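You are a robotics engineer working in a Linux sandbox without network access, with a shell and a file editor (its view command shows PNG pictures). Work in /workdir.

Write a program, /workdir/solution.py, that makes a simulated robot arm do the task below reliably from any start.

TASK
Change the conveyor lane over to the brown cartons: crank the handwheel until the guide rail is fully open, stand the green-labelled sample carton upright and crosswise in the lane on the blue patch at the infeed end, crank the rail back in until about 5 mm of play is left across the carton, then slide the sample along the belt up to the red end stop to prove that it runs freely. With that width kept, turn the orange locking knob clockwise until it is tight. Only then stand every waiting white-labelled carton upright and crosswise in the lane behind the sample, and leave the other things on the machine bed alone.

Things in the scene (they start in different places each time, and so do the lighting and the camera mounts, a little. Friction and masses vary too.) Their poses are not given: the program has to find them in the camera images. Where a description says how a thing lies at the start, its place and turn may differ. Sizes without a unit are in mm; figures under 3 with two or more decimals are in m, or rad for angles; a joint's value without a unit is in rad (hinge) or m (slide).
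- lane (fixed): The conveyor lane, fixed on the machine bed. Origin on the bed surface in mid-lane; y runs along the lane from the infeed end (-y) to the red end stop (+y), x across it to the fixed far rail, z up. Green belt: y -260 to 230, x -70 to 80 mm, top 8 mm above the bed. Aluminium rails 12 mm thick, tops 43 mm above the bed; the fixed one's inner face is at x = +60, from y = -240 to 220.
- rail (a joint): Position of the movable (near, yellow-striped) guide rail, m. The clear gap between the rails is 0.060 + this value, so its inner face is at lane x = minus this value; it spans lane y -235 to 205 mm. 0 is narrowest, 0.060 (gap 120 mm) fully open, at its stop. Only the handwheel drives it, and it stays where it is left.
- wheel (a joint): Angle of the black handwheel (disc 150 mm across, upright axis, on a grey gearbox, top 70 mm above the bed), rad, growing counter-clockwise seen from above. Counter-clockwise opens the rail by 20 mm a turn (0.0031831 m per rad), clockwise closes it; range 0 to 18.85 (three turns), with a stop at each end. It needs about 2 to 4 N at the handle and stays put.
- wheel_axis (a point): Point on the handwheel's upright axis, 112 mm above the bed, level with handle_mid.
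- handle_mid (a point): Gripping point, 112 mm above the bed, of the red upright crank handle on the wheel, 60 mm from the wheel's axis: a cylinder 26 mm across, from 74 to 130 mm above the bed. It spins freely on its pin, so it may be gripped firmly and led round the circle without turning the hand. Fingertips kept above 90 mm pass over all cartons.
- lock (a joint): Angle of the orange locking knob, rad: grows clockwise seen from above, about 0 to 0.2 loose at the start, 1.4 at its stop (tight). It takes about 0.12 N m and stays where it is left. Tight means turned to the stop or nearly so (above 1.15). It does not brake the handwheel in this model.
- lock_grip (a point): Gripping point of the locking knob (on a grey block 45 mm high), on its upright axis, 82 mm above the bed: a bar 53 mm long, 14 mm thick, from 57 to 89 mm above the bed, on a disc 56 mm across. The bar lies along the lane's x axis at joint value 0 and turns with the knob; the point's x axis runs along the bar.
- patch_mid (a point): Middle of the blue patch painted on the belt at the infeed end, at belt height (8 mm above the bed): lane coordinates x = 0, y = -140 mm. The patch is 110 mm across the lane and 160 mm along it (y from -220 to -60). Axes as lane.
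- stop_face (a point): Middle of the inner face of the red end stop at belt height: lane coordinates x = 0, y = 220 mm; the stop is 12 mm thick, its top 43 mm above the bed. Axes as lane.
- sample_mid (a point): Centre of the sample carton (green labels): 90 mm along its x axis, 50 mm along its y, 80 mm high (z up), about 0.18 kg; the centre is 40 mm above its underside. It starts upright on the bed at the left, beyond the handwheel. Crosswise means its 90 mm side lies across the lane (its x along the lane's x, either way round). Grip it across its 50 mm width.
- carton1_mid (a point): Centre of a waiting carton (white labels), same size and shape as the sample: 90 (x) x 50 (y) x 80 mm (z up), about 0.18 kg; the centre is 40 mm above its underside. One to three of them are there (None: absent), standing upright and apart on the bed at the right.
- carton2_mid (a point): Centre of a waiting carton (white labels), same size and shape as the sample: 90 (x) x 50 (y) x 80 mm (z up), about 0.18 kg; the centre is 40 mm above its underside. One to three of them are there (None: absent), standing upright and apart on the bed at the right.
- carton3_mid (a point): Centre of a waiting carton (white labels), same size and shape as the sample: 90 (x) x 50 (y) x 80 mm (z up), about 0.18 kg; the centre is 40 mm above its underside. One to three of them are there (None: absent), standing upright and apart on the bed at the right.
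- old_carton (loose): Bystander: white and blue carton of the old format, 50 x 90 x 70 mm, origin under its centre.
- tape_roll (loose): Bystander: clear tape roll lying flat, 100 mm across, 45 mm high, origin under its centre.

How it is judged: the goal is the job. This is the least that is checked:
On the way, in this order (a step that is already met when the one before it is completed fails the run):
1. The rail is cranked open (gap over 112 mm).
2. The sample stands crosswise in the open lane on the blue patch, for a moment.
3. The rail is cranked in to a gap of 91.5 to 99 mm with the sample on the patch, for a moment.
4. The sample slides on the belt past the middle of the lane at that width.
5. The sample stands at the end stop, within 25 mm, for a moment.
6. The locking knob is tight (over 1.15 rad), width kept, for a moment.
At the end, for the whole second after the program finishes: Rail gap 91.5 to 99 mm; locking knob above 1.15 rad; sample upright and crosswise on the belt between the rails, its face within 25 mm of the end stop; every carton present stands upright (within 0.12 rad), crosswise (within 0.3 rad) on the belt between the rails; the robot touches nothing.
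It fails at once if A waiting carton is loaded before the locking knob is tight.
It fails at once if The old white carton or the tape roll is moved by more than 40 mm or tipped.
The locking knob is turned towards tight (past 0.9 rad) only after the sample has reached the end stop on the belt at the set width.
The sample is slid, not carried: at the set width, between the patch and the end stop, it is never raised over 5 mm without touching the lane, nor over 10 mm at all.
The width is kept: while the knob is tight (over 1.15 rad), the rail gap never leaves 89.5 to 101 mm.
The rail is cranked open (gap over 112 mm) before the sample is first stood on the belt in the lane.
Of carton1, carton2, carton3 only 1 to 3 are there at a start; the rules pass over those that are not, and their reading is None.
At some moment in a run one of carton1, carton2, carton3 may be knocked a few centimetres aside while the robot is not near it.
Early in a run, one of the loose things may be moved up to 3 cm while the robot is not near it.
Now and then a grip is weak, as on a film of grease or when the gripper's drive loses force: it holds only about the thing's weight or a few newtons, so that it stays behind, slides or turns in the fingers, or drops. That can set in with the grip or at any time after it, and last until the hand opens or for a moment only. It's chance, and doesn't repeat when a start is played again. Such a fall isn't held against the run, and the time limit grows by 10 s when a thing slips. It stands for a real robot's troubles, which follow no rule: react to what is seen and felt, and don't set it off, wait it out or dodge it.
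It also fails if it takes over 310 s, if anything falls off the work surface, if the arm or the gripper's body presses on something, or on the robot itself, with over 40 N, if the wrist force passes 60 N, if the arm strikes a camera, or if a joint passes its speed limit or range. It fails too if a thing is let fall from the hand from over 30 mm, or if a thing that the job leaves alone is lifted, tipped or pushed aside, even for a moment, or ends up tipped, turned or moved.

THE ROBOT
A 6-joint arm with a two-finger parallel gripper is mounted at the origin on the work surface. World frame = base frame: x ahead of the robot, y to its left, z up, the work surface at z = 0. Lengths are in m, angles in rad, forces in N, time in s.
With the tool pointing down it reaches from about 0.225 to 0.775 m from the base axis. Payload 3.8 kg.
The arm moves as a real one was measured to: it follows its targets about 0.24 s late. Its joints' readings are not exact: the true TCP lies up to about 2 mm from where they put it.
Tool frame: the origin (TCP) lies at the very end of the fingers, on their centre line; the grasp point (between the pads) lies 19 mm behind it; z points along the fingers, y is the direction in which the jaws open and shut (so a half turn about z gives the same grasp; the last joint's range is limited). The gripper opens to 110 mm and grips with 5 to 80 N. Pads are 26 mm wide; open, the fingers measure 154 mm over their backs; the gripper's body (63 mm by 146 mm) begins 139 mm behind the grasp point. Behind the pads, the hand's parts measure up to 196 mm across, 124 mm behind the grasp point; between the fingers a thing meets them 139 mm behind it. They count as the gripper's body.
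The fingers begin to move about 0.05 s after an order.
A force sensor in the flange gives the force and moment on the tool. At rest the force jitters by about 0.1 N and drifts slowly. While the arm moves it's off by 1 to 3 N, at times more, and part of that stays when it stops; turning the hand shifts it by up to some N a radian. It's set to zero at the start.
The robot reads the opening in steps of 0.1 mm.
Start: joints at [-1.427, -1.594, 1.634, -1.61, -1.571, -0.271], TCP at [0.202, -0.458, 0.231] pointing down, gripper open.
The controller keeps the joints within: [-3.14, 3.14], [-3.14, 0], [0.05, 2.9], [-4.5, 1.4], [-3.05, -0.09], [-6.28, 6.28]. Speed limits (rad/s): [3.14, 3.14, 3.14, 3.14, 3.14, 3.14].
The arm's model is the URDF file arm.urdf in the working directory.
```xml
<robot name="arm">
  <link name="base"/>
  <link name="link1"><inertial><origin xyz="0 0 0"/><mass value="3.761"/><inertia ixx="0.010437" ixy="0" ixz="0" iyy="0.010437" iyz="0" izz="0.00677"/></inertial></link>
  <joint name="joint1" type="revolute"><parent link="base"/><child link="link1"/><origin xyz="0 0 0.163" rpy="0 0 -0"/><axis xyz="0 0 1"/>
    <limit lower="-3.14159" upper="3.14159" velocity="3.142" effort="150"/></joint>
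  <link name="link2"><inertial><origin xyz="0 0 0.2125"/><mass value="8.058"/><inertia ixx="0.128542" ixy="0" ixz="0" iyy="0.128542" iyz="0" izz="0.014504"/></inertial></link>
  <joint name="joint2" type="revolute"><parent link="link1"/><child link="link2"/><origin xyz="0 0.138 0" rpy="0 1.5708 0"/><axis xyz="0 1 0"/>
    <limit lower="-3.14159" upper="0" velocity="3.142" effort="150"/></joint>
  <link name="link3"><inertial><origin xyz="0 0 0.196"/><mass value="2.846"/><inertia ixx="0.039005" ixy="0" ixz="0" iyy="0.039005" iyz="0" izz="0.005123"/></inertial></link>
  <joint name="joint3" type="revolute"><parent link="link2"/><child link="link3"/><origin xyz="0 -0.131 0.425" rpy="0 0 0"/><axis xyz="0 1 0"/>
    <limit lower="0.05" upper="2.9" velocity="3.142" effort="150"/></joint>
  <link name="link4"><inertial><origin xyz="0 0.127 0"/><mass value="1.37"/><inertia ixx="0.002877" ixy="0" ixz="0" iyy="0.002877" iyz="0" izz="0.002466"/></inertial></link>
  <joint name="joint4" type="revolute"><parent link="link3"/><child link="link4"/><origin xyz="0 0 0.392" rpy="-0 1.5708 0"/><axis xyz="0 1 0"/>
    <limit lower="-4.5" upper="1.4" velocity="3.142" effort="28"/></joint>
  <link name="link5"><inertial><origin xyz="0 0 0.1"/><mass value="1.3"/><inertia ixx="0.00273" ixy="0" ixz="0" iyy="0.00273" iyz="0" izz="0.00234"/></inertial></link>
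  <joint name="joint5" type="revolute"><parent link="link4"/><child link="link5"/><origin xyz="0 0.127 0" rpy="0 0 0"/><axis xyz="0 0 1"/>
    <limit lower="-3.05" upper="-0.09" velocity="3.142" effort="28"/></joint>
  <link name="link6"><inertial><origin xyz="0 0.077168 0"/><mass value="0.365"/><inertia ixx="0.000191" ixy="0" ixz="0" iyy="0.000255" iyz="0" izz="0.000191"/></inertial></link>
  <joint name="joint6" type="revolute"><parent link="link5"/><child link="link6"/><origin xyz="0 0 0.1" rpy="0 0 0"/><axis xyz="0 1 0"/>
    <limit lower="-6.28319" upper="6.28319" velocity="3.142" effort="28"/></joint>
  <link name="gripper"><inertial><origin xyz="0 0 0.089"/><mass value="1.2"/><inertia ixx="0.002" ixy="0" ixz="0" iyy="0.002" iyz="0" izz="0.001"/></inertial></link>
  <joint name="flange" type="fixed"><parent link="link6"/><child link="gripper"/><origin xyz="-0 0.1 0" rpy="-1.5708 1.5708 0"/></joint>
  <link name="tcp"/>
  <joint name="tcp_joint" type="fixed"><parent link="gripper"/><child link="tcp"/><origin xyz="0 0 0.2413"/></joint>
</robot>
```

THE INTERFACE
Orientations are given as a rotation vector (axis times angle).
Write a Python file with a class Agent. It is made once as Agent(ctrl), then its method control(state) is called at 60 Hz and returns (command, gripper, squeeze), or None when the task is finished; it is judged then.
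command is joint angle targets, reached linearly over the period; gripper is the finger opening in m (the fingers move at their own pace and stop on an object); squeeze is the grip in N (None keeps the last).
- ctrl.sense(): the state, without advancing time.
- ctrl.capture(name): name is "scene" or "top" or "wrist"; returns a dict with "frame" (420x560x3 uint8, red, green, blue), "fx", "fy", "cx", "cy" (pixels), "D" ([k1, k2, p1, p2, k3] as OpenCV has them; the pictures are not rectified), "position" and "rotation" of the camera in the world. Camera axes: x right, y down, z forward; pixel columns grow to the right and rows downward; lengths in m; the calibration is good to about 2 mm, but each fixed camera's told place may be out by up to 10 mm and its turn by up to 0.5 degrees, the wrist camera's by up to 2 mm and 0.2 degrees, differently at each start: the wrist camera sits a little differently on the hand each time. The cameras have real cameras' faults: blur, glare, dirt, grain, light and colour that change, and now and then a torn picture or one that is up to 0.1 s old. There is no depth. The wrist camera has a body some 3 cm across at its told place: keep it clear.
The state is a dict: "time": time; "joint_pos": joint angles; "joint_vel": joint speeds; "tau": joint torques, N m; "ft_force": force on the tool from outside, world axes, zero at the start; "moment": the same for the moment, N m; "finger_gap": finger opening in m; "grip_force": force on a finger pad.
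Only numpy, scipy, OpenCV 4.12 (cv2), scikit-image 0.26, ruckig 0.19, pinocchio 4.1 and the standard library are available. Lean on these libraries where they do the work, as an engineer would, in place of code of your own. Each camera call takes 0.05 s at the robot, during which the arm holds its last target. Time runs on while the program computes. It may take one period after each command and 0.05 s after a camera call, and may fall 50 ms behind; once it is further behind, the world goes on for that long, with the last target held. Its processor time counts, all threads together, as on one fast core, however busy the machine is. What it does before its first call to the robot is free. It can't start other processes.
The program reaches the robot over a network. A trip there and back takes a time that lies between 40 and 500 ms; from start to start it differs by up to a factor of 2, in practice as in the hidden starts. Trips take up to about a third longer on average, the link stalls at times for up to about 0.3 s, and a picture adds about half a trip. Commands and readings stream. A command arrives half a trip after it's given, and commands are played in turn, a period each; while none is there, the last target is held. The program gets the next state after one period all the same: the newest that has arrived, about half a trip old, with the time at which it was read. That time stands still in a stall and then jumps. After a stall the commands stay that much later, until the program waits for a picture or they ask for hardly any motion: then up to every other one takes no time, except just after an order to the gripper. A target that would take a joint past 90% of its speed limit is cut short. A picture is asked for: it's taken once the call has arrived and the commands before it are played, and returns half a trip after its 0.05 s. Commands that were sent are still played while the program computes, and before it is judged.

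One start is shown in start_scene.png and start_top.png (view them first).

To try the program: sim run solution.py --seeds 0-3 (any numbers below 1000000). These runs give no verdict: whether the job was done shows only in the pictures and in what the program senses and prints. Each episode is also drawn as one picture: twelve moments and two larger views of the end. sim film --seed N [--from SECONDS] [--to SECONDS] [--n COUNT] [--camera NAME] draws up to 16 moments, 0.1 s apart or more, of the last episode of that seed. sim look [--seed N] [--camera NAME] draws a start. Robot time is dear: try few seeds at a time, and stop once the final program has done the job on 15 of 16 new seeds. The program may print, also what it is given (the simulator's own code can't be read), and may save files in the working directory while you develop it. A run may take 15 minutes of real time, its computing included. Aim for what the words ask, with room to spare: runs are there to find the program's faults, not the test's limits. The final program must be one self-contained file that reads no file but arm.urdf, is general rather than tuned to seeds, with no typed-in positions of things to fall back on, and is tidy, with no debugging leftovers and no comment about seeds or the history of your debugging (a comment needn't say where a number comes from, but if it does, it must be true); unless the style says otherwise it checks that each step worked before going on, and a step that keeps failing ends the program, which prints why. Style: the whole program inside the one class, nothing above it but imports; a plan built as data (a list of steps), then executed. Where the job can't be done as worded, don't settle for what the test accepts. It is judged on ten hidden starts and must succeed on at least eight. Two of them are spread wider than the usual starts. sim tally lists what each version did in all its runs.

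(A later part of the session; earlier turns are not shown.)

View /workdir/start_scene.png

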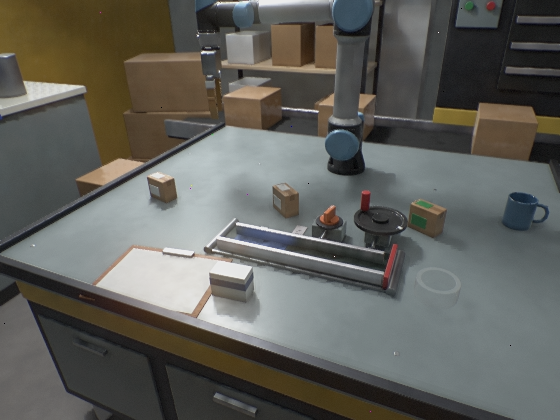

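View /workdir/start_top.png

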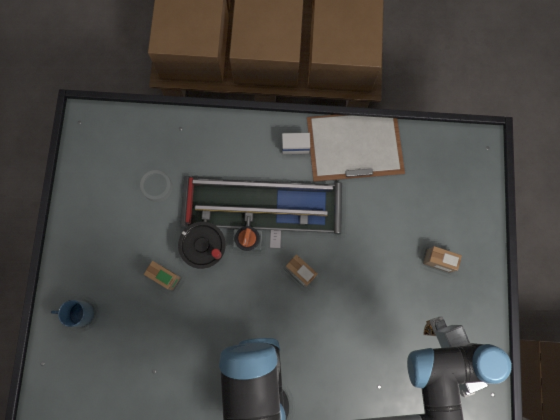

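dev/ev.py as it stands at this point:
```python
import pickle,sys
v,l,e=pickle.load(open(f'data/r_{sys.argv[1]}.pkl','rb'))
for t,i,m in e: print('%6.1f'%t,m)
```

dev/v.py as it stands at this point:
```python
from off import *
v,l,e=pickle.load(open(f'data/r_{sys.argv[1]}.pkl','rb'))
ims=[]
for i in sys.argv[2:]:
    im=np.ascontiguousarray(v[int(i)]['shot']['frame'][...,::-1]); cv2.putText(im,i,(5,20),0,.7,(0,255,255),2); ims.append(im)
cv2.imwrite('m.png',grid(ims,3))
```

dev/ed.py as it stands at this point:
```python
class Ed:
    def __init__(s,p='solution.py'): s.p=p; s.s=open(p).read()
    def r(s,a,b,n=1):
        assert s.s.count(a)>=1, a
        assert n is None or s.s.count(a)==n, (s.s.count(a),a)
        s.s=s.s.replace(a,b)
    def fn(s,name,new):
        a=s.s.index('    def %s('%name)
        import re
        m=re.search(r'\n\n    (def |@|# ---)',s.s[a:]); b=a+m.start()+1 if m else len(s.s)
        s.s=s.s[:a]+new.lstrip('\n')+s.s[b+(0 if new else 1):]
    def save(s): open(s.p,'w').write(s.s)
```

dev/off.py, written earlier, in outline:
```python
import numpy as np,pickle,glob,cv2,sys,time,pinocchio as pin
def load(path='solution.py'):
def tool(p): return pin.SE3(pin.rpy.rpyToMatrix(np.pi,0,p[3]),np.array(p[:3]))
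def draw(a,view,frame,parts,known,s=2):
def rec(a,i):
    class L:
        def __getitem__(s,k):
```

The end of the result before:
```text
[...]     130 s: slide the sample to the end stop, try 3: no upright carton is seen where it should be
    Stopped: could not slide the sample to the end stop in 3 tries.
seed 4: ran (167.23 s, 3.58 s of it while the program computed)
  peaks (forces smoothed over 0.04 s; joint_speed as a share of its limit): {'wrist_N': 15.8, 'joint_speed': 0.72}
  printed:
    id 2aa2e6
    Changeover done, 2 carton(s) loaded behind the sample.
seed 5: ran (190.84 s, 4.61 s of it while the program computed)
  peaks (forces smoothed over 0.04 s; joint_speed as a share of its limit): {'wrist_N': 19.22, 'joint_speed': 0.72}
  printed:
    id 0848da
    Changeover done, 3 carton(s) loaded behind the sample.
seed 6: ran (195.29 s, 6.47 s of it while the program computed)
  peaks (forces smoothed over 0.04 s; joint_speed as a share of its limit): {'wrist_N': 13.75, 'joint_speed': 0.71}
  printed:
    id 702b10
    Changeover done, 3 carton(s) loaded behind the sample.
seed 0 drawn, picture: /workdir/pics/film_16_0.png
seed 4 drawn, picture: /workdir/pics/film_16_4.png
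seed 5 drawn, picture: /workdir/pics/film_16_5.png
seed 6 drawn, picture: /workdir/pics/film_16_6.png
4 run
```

```bash
cd /workdir; python dev/ev.py d8b7ee | cut -c1-150 | tail -32; for i in 2aa2e6 0848da 702b10; do python dev/ev.py $i | grep -E "carried|route|lock |STEP|1, 2, 3"| cut -c1-250; done; python dev/v.py d8b7ee 10 11 14 15 16 17 18 19 20
```

View /workdir/m.png

```text
   5.6 fit [2] q=0.89 lane=[ 0.608   0.0496 -0.0622] rail=[0.0136] glow [-0.   0.  -0.  -1.   1.2  0.   0.8]
  13.7 fit [1, 2, 3, 4, 5] q=0.77 lane=[ 0.6086  0.0491 -0.0575] rail=[0.0133] wheel=[0.4749 0.2275] knob=[0.4956 0.0865] crank=[-2.1678] mount=[-0.00
  13.7 STEP crank the rail fully open
  37.5 fit [6] q=0.83 wheel=[0.4748 0.2273] crank=[-0.0474] glow [-0.  -0.8  0.  -0.5  0.   0.   0. ]
  39.5 fit [7] q=0.82 lane=[ 0.6089  0.0491 -0.0575] rail=[0.0594] glow [0.  0.  0.  0.  0.  0.  0.2]
  39.5 STEP stand the sample on the blue patch
  42.2 fit [8] q=0.94 carton=[0.4686 0.4019 5.5502] base=[0.0001] glow [0.  0.  0.3 0.  0.  0.  0. ]
  42.2 grip ((0.05, 0, 0.068), 0.004)
  46.6 route ([array([0.6363, 0.373 , 3.0841]), array([ 0.6096, -0.0912,  3.0841])], 0.059)
  47.9 fit [9] q=0.62 carton=[0.4677 0.4022 5.548 ] base=[0.0517] pitch=[-0.0247] glow [0.  0.  0.2 0.  0.  0.  0. ]
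  47.9 fit [9] q=0.51 carton=[0.4691 0.401  5.546 ] base=[0.0561] pitch=[0.144] glow [0.  0.  0.4 0.  0.  0.  0. ]
  47.9 fit [9] q=0.43 carton=[0.4656 0.4039 5.5507] base=[0.0496] pitch=[-0.1065] glow [0.  0.  0.1 0.  0.  0.  0. ]
  47.9 fit [9] q=0.38 carton=[0.4682 0.4015 5.5503] base=[0.0604] pitch=[0.3739] glow [0.  0.  0.3 0.  0.  0.  0. ]
  47.9 fit [9] q=0.61 carton=[0.4676 0.4022 5.5488] base=[0.0509] pitch=[-0.0259] glow [0.  0.  0.2 0.  0.  0.  0. ]
  47.9 fit [9] q=0.51 carton=[0.4695 0.4004 5.5488] base=[0.0539] pitch=[0.1173] glow [0.  0.  0.4 0.  0.  0.  0. ]
  47.9 fit [9] q=0.61 carton=[0.4676 0.4022 5.5492] base=[0.0506] pitch=[-0.0287] glow [0.  0.  0.2 0.  0.  0.  0. ]
  47.9 fit [9] q=0.31 carton=[0.4681 0.4017 5.5517] base=[0.0556] pitch=[0.362] glow [0.  0.  0.3 0.  0.  0.  0. ]
  47.9 fit [9] q=0.50 carton=[0.4703 0.3997 5.5541] base=[0.0501] pitch=[0.0695] glow [0.  0.  0.1 0.  0.  0.  0. ]
  47.9 fit [9] q=0.50 carton=[0.4703 0.3997 5.5539] base=[0.0505] pitch=[0.0734] glow [0.  0.  0.2 0.  0.  0.  0. ]
  47.9 fit [9] q=0.44 carton=[0.4711 0.3988 5.5541] base=[0.047] pitch=[-0.1417] glow [0.  0.  0.1 0.  0.  0.  0. ]
  47.9 carried [0. 0. 0.]
  53.5 fit [10] q=0.86 carton=[ 0.6091 -0.0912  6.2273] base=[0.057] pitch=[-0.003] glow [-0.   0.   0.1  0.   0.   0.   0. ]
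  53.5 carried [ 0.3783  2.0223 -2.9511]
  53.5 fit [10] q=0.80 lane=[ 0.6093  0.049  -0.0569] glow [0.  0.  0.  0.  0.  0.  0.5]
  64.6 fit [14] q=0.82 carton=[ 0.6097 -0.09   -0.0475] base=[0.0072] glow [ 0.   0.  -1.1  0.   0.   0.   0. ]
  64.6 STEP crank the rail in to 5 mm of play
  80.2 fit [15] q=0.87 wheel=[0.4748 0.2274] crank=[-1.5598] glow [ 0.  -0.8  0.  -0.7  0.   0.   0. ]
  82.2 fit [16] q=0.84 lane=[ 0.6088  0.0492 -0.0585] rail=[0.0351] glow [0.  0.  0.  0.  0.  0.  0.4]
  82.2 STEP slide the sample to the end stop
  88.5 fit [20] q=0.85 carton=[ 0.6135 -0.0903 -0.0557] base=[0.0072] glow [ 0.   0.  -1.2  0.   0.   0.   0. ]
 114.0 STEP slide the sample to the end stop
 122.2 STEP slide the sample to the end stop
   0.0 STEP find the machine
  14.1 fit [1, 2, 3, 4, 5] q=0.89 lane=[ 0.6298 -0.0445 -0.0505] rail=[0.01] wheel=[0.4947 0.1327] knob=[ 0.5168 -0.0089] crank=[-3.0632] mount=[ 0.      0.0017  0.0006  0.0024  0.0015 -0.0048] glow [ 0.  -0.9  0.  -1.   0.3  0.  -0.2]
  14.1 STEP crank the rail fully open
  40.4 STEP stand the sample on the blue patch
  47.4 route ([array([0.6552, 0.2796, 3.091 ]), array([ 0.6317, -0.1848,  3.091 ])], 0.059)
  48.7 carried [ -0.7848   2.0988 -18.0439]
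  53.2 carried [ 0.0636  1.5667 -6.5955]
  60.1 STEP crank the rail in to 5 mm of play
  77.5 STEP slide the sample to the end stop
  99.0 STEP tighten the locking knob
 101.3 lock 16 0.07999999999999985
 113.3 lock 17 1.4199999999999993
 113.3 STEP load the waiting cartons
 125.9 route ([array([ 0.6257, -0.3697,  3.091 ]), array([ 0.6389, -0.11  ,  3.091 ])], 0.059)
 127.2 carried [-0.2592  1.6942 12.9869]
 131.0 carried [-0.7253  1.919  13.5022]
 145.4 route ([array([ 0.4628, -0.3765,  3.091 ]), array([ 0.6257, -0.3697,  3.091 ]), array([ 0.6336, -0.2149,  3.091 ])], 0.059)
 146.8 carried [0.3084 2.3078 5.3448]
 152.0 carried [-0.2812  2.2654 19.6162]
 162.0 STEP check the result
   0.0 STEP find the machine
  13.6 fit [1, 2, 3, 4, 5] q=0.80 lane=[ 0.6153  0.0696 -0.0247] rail=[0.0023] wheel=[0.4751 0.2439] knob=[0.5014 0.1028] crank=[0.8116] mount=[-0.0008  0.0024  0.0011  0.0012  0.0017 -0.0072] glow [-0.  -0.7 -0.4 -0.8  0.3  0.  -0.8]
  13.6 STEP crank the rail fully open
  41.4 STEP stand the sample on the blue patch
  48.2 route ([array([0.6324, 0.3943, 3.1169]), array([ 0.6209, -0.0706,  3.1169])], 0.059)
  49.5 carried [ -1.0232   0.4869 -12.8524]
  55.1 carried [ 0.0848  1.2136 -2.4662]
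  61.9 STEP crank the rail in to 5 mm of play
  78.9 STEP slide the sample to the end stop
 100.4 STEP tighten the locking knob
 102.8 lock 16 0.05999999999999989
 114.4 lock 17 1.3999999999999992
 114.4 STEP load the waiting cartons
 126.9 route ([array([ 0.6197, -0.2556,  3.1169]), array([0.6287, 0.1093, 3.1169])], 0.059)
 128.2 carried [ -0.8175   0.8894 -11.1357]
 132.8 carried [-0.433  -0.0601 -3.8826]
 149.0 route ([array([ 0.6208, -0.2106,  3.1169]), array([0.6261, 0.0043, 3.1169])], 0.059)
 150.3 carried [ -0.7834   1.0922 -10.6903]
 154.2 carried [-0.325   1.2782 -5.2484]
 170.7 route ([array([ 0.6197, -0.2556,  3.1169]), array([ 0.6235, -0.1006,  3.1169])], 0.059)
 172.1 carried [-0.904   0.4255 -8.3582]
 175.8 carried [-0.6668  0.7163 -6.2278]
 185.8 STEP check the result
   0.0 STEP find the machine
  13.8 fit [1, 2, 3, 4, 5] q=0.88 lane=[ 0.6228 -0.0695 -0.0138] rail=[0.0152] wheel=[0.4814 0.1028] knob=[ 0.509  -0.0381] crank=[-1.355] mount=[-0.0009  0.0004  0.0031  0.0022  0.0029 -0.0066] glow [-0.  -0.7 -0.2 -0.8  0.3  0.  -0.1]
  13.8 STEP crank the rail fully open
  39.0 STEP stand the sample on the blue patch
  46.3 route ([array([0.6363, 0.2553, 3.1278]), array([ 0.6299, -0.2096,  3.1278])], 0.059)
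  47.7 carried [ -1.0492   0.7553 -19.7321]
  52.9 carried [ 0.4809  3.2088 -8.7067]
  59.8 STEP crank the rail in to 5 mm of play
  77.1 STEP slide the sample to the end stop
  98.5 STEP tighten the locking knob
 100.9 lock 16 0.11999999999999982
 112.8 lock 17 1.3999999999999992
 112.8 STEP load the waiting cartons
 128.2 route ([array([ 0.6308, -0.3947,  3.1278]), array([ 0.6358, -0.0297,  3.1278])], 0.059)
 129.6 carried [ 0.0745  1.7943 -4.8005]
 135.0 carried [ -0.7445   1.0057 -14.3237]
 152.0 route ([array([ 0.4682, -0.4074,  3.0864]), array([ 0.6308, -0.3947,  3.1278]), array([ 0.6343, -0.1347,  3.1278])], 0.059)
 153.3 carried [-0.3294  0.9738  3.6716]
 158.5 carried [-1.1223  0.5118  8.567 ]
 175.1 route ([array([ 0.6314, -0.3497,  3.1278]), array([ 0.6329, -0.2397,  3.1278])], 0.062)
 176.4 carried [-0.3312  1.6337  9.0622]
 180.2 carried [-0.7177  1.8988 14.9147]
 190.2 STEP check the result
```

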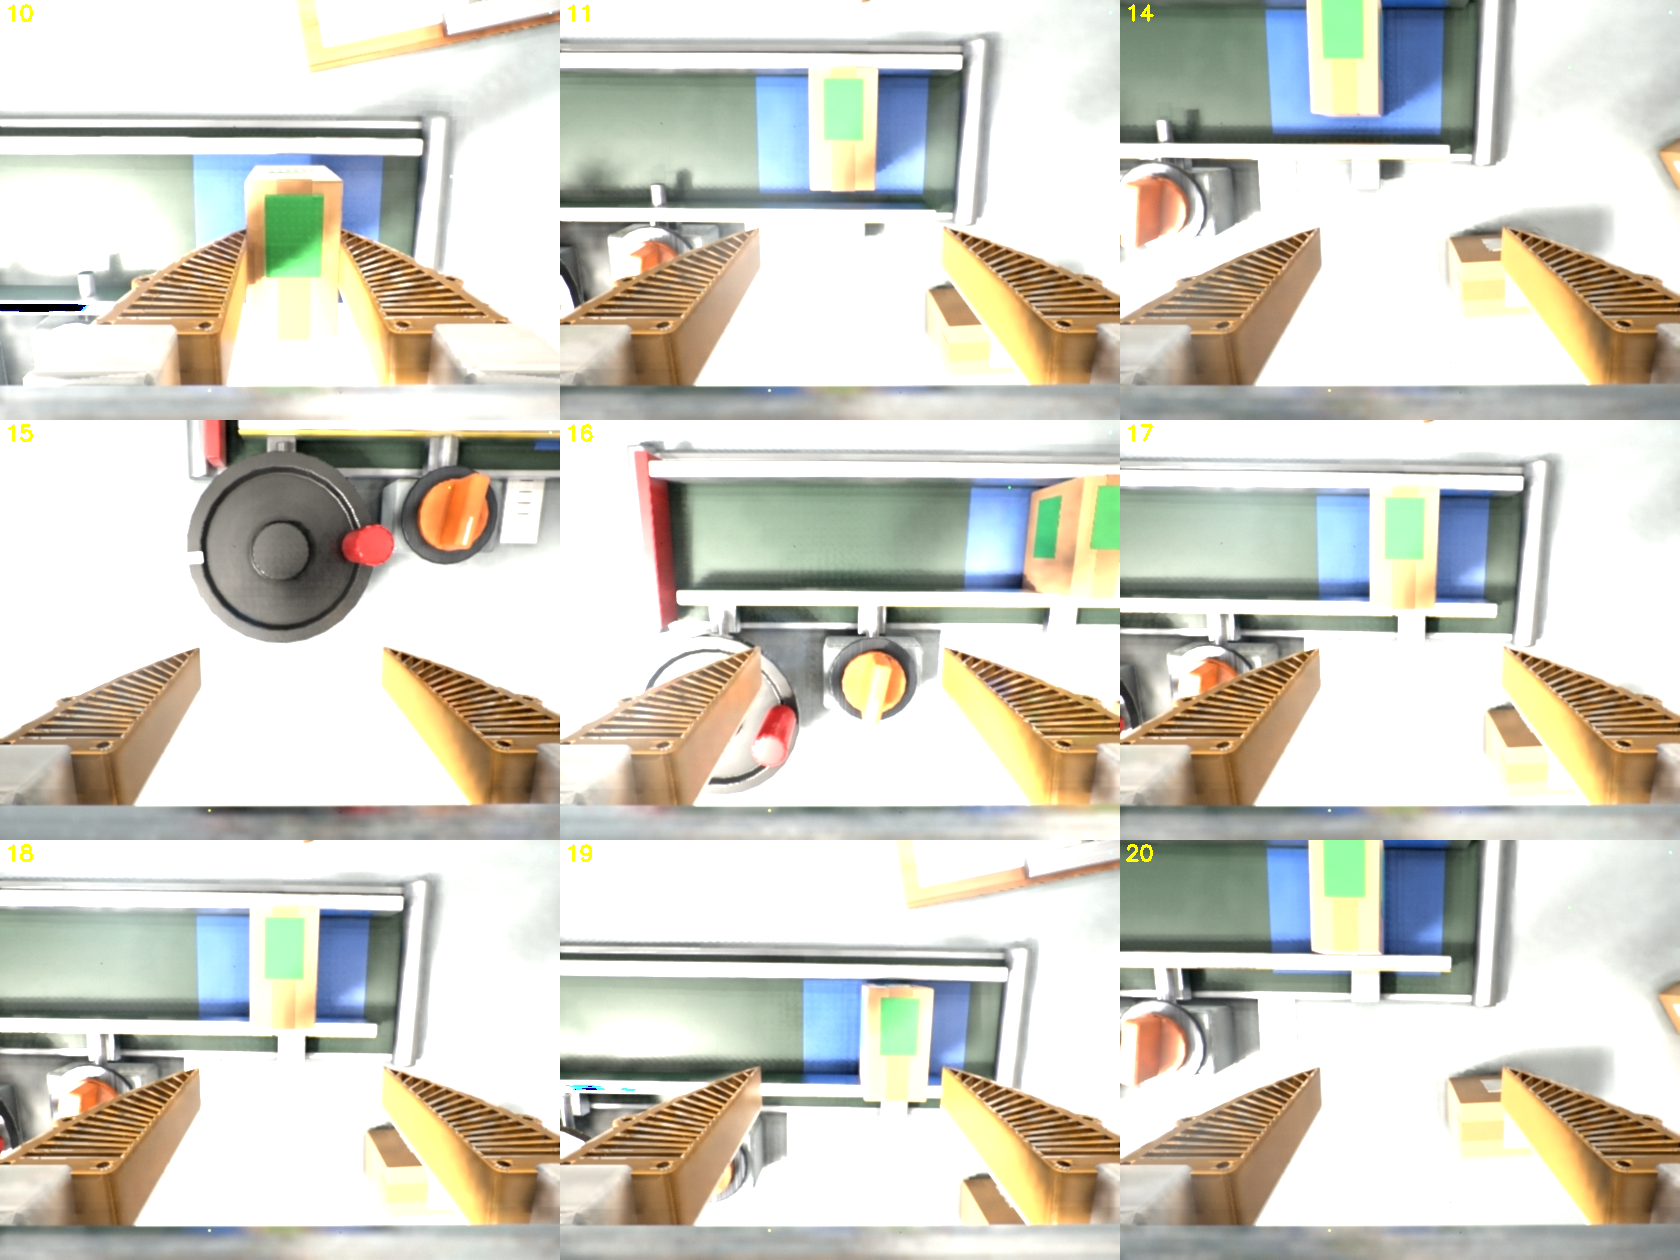

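```bash
cd /workdir; cat > dev/e8.py <<'E'
from ed import *
e=Ed()
e.r('''                tint = cv2.remap(view.maps[feature] / (grey + 30), pixels, None, cv2.INTER_LINEAR)
''','''                tint = view.maps[feature] / np.clip(np.minimum(grey + 30, 4 * (265 - grey)), 60, None)
                tint = cv2.remap(tint, pixels, None, cv2.INTER_LINEAR)
''')
e.r("if best.max() < 0.42:","if best.max() < (0.42 if found else 0.2):")
e.r("for _ in range(12):","for _ in range(8):")
e.save()
E
python dev/e8.py; python dev/v.py d8b7ee 21 22 23 24 25 26; cat > dev/t8.py <<'E'
from off import *
a=load(); v,V=rec(a,sys.argv[1])
f0=a.fit_carton
def f(view,g):
    c,q=f0(view,g); fr=sys._getframe(1).f_locals; print(' (%.2f q%.2f %s)'%(fr['best'].max(),q,a.in_lane(c).round(3)),end=''); return c,q
a.fit_carton=f
for i in map(int,sys.argv[2:]):
    a.known=dict(v[max(i,7)]['known']); view=V[i]
    a.search_cartons(view,view.told.translation[:2],.12,.002); print(' <-',i)
E
python dev/t8.py d8b7ee 8 11 12 13 14 17 18 19 20 21 22 23 24 25 26
```

View /workdir/m.png

```text
 (0.92 q0.94 [-0.16   0.344]) <- 8
 (0.68 q0.92 [ 0.009 -0.14 ]) <- 11
 (0.68 q0.92 [ 0.009 -0.14 ]) <- 12
 (0.70 q0.86 [ 0.009 -0.14 ]) <- 13
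 (0.76 q0.82 [ 0.009 -0.139]) (0.47 q0.27 [-0.163 -0.272]) (0.44 q0.14 [-0.165 -0.215]) (0.43 q0.12 [-0.144 -0.264]) <- 14
 (0.65 q0.84 [ 0.01  -0.141]) <- 17
 (0.65 q0.84 [ 0.01  -0.141]) <- 18
 (0.63 q0.80 [ 0.01  -0.141]) <- 19
 (0.77 q0.85 [ 0.013 -0.139]) (0.49 q0.28 [-0.163 -0.272]) (0.45 q0.14 [-0.165 -0.215]) (0.44 q0.12 [-0.143 -0.264]) <- 20
 (0.63 q0.73 [0.01  0.196]) <- 21
 (0.63 q0.71 [0.01  0.196]) <- 22
 (0.65 q0.71 [0.01  0.195]) <- 23
 (0.37 q0.07 [-0.079  0.066]) (0.36 q0.18 [-0.074  0.048]) (0.27 q0.18 [-0.098  0.077]) (0.27 q0.21 [-0.01   0.216]) (0.26 q0.32 [-0.01   0.159]) (0.25 q0.08 [-0.133  0.1  ]) (0.24 q0.12 [0.015 0.194]) (0.23 q0.02 [-0.127  0.183]) <- 24
 <- 25
 (0.63 q0.73 [0.01  0.196]) <- 26
```

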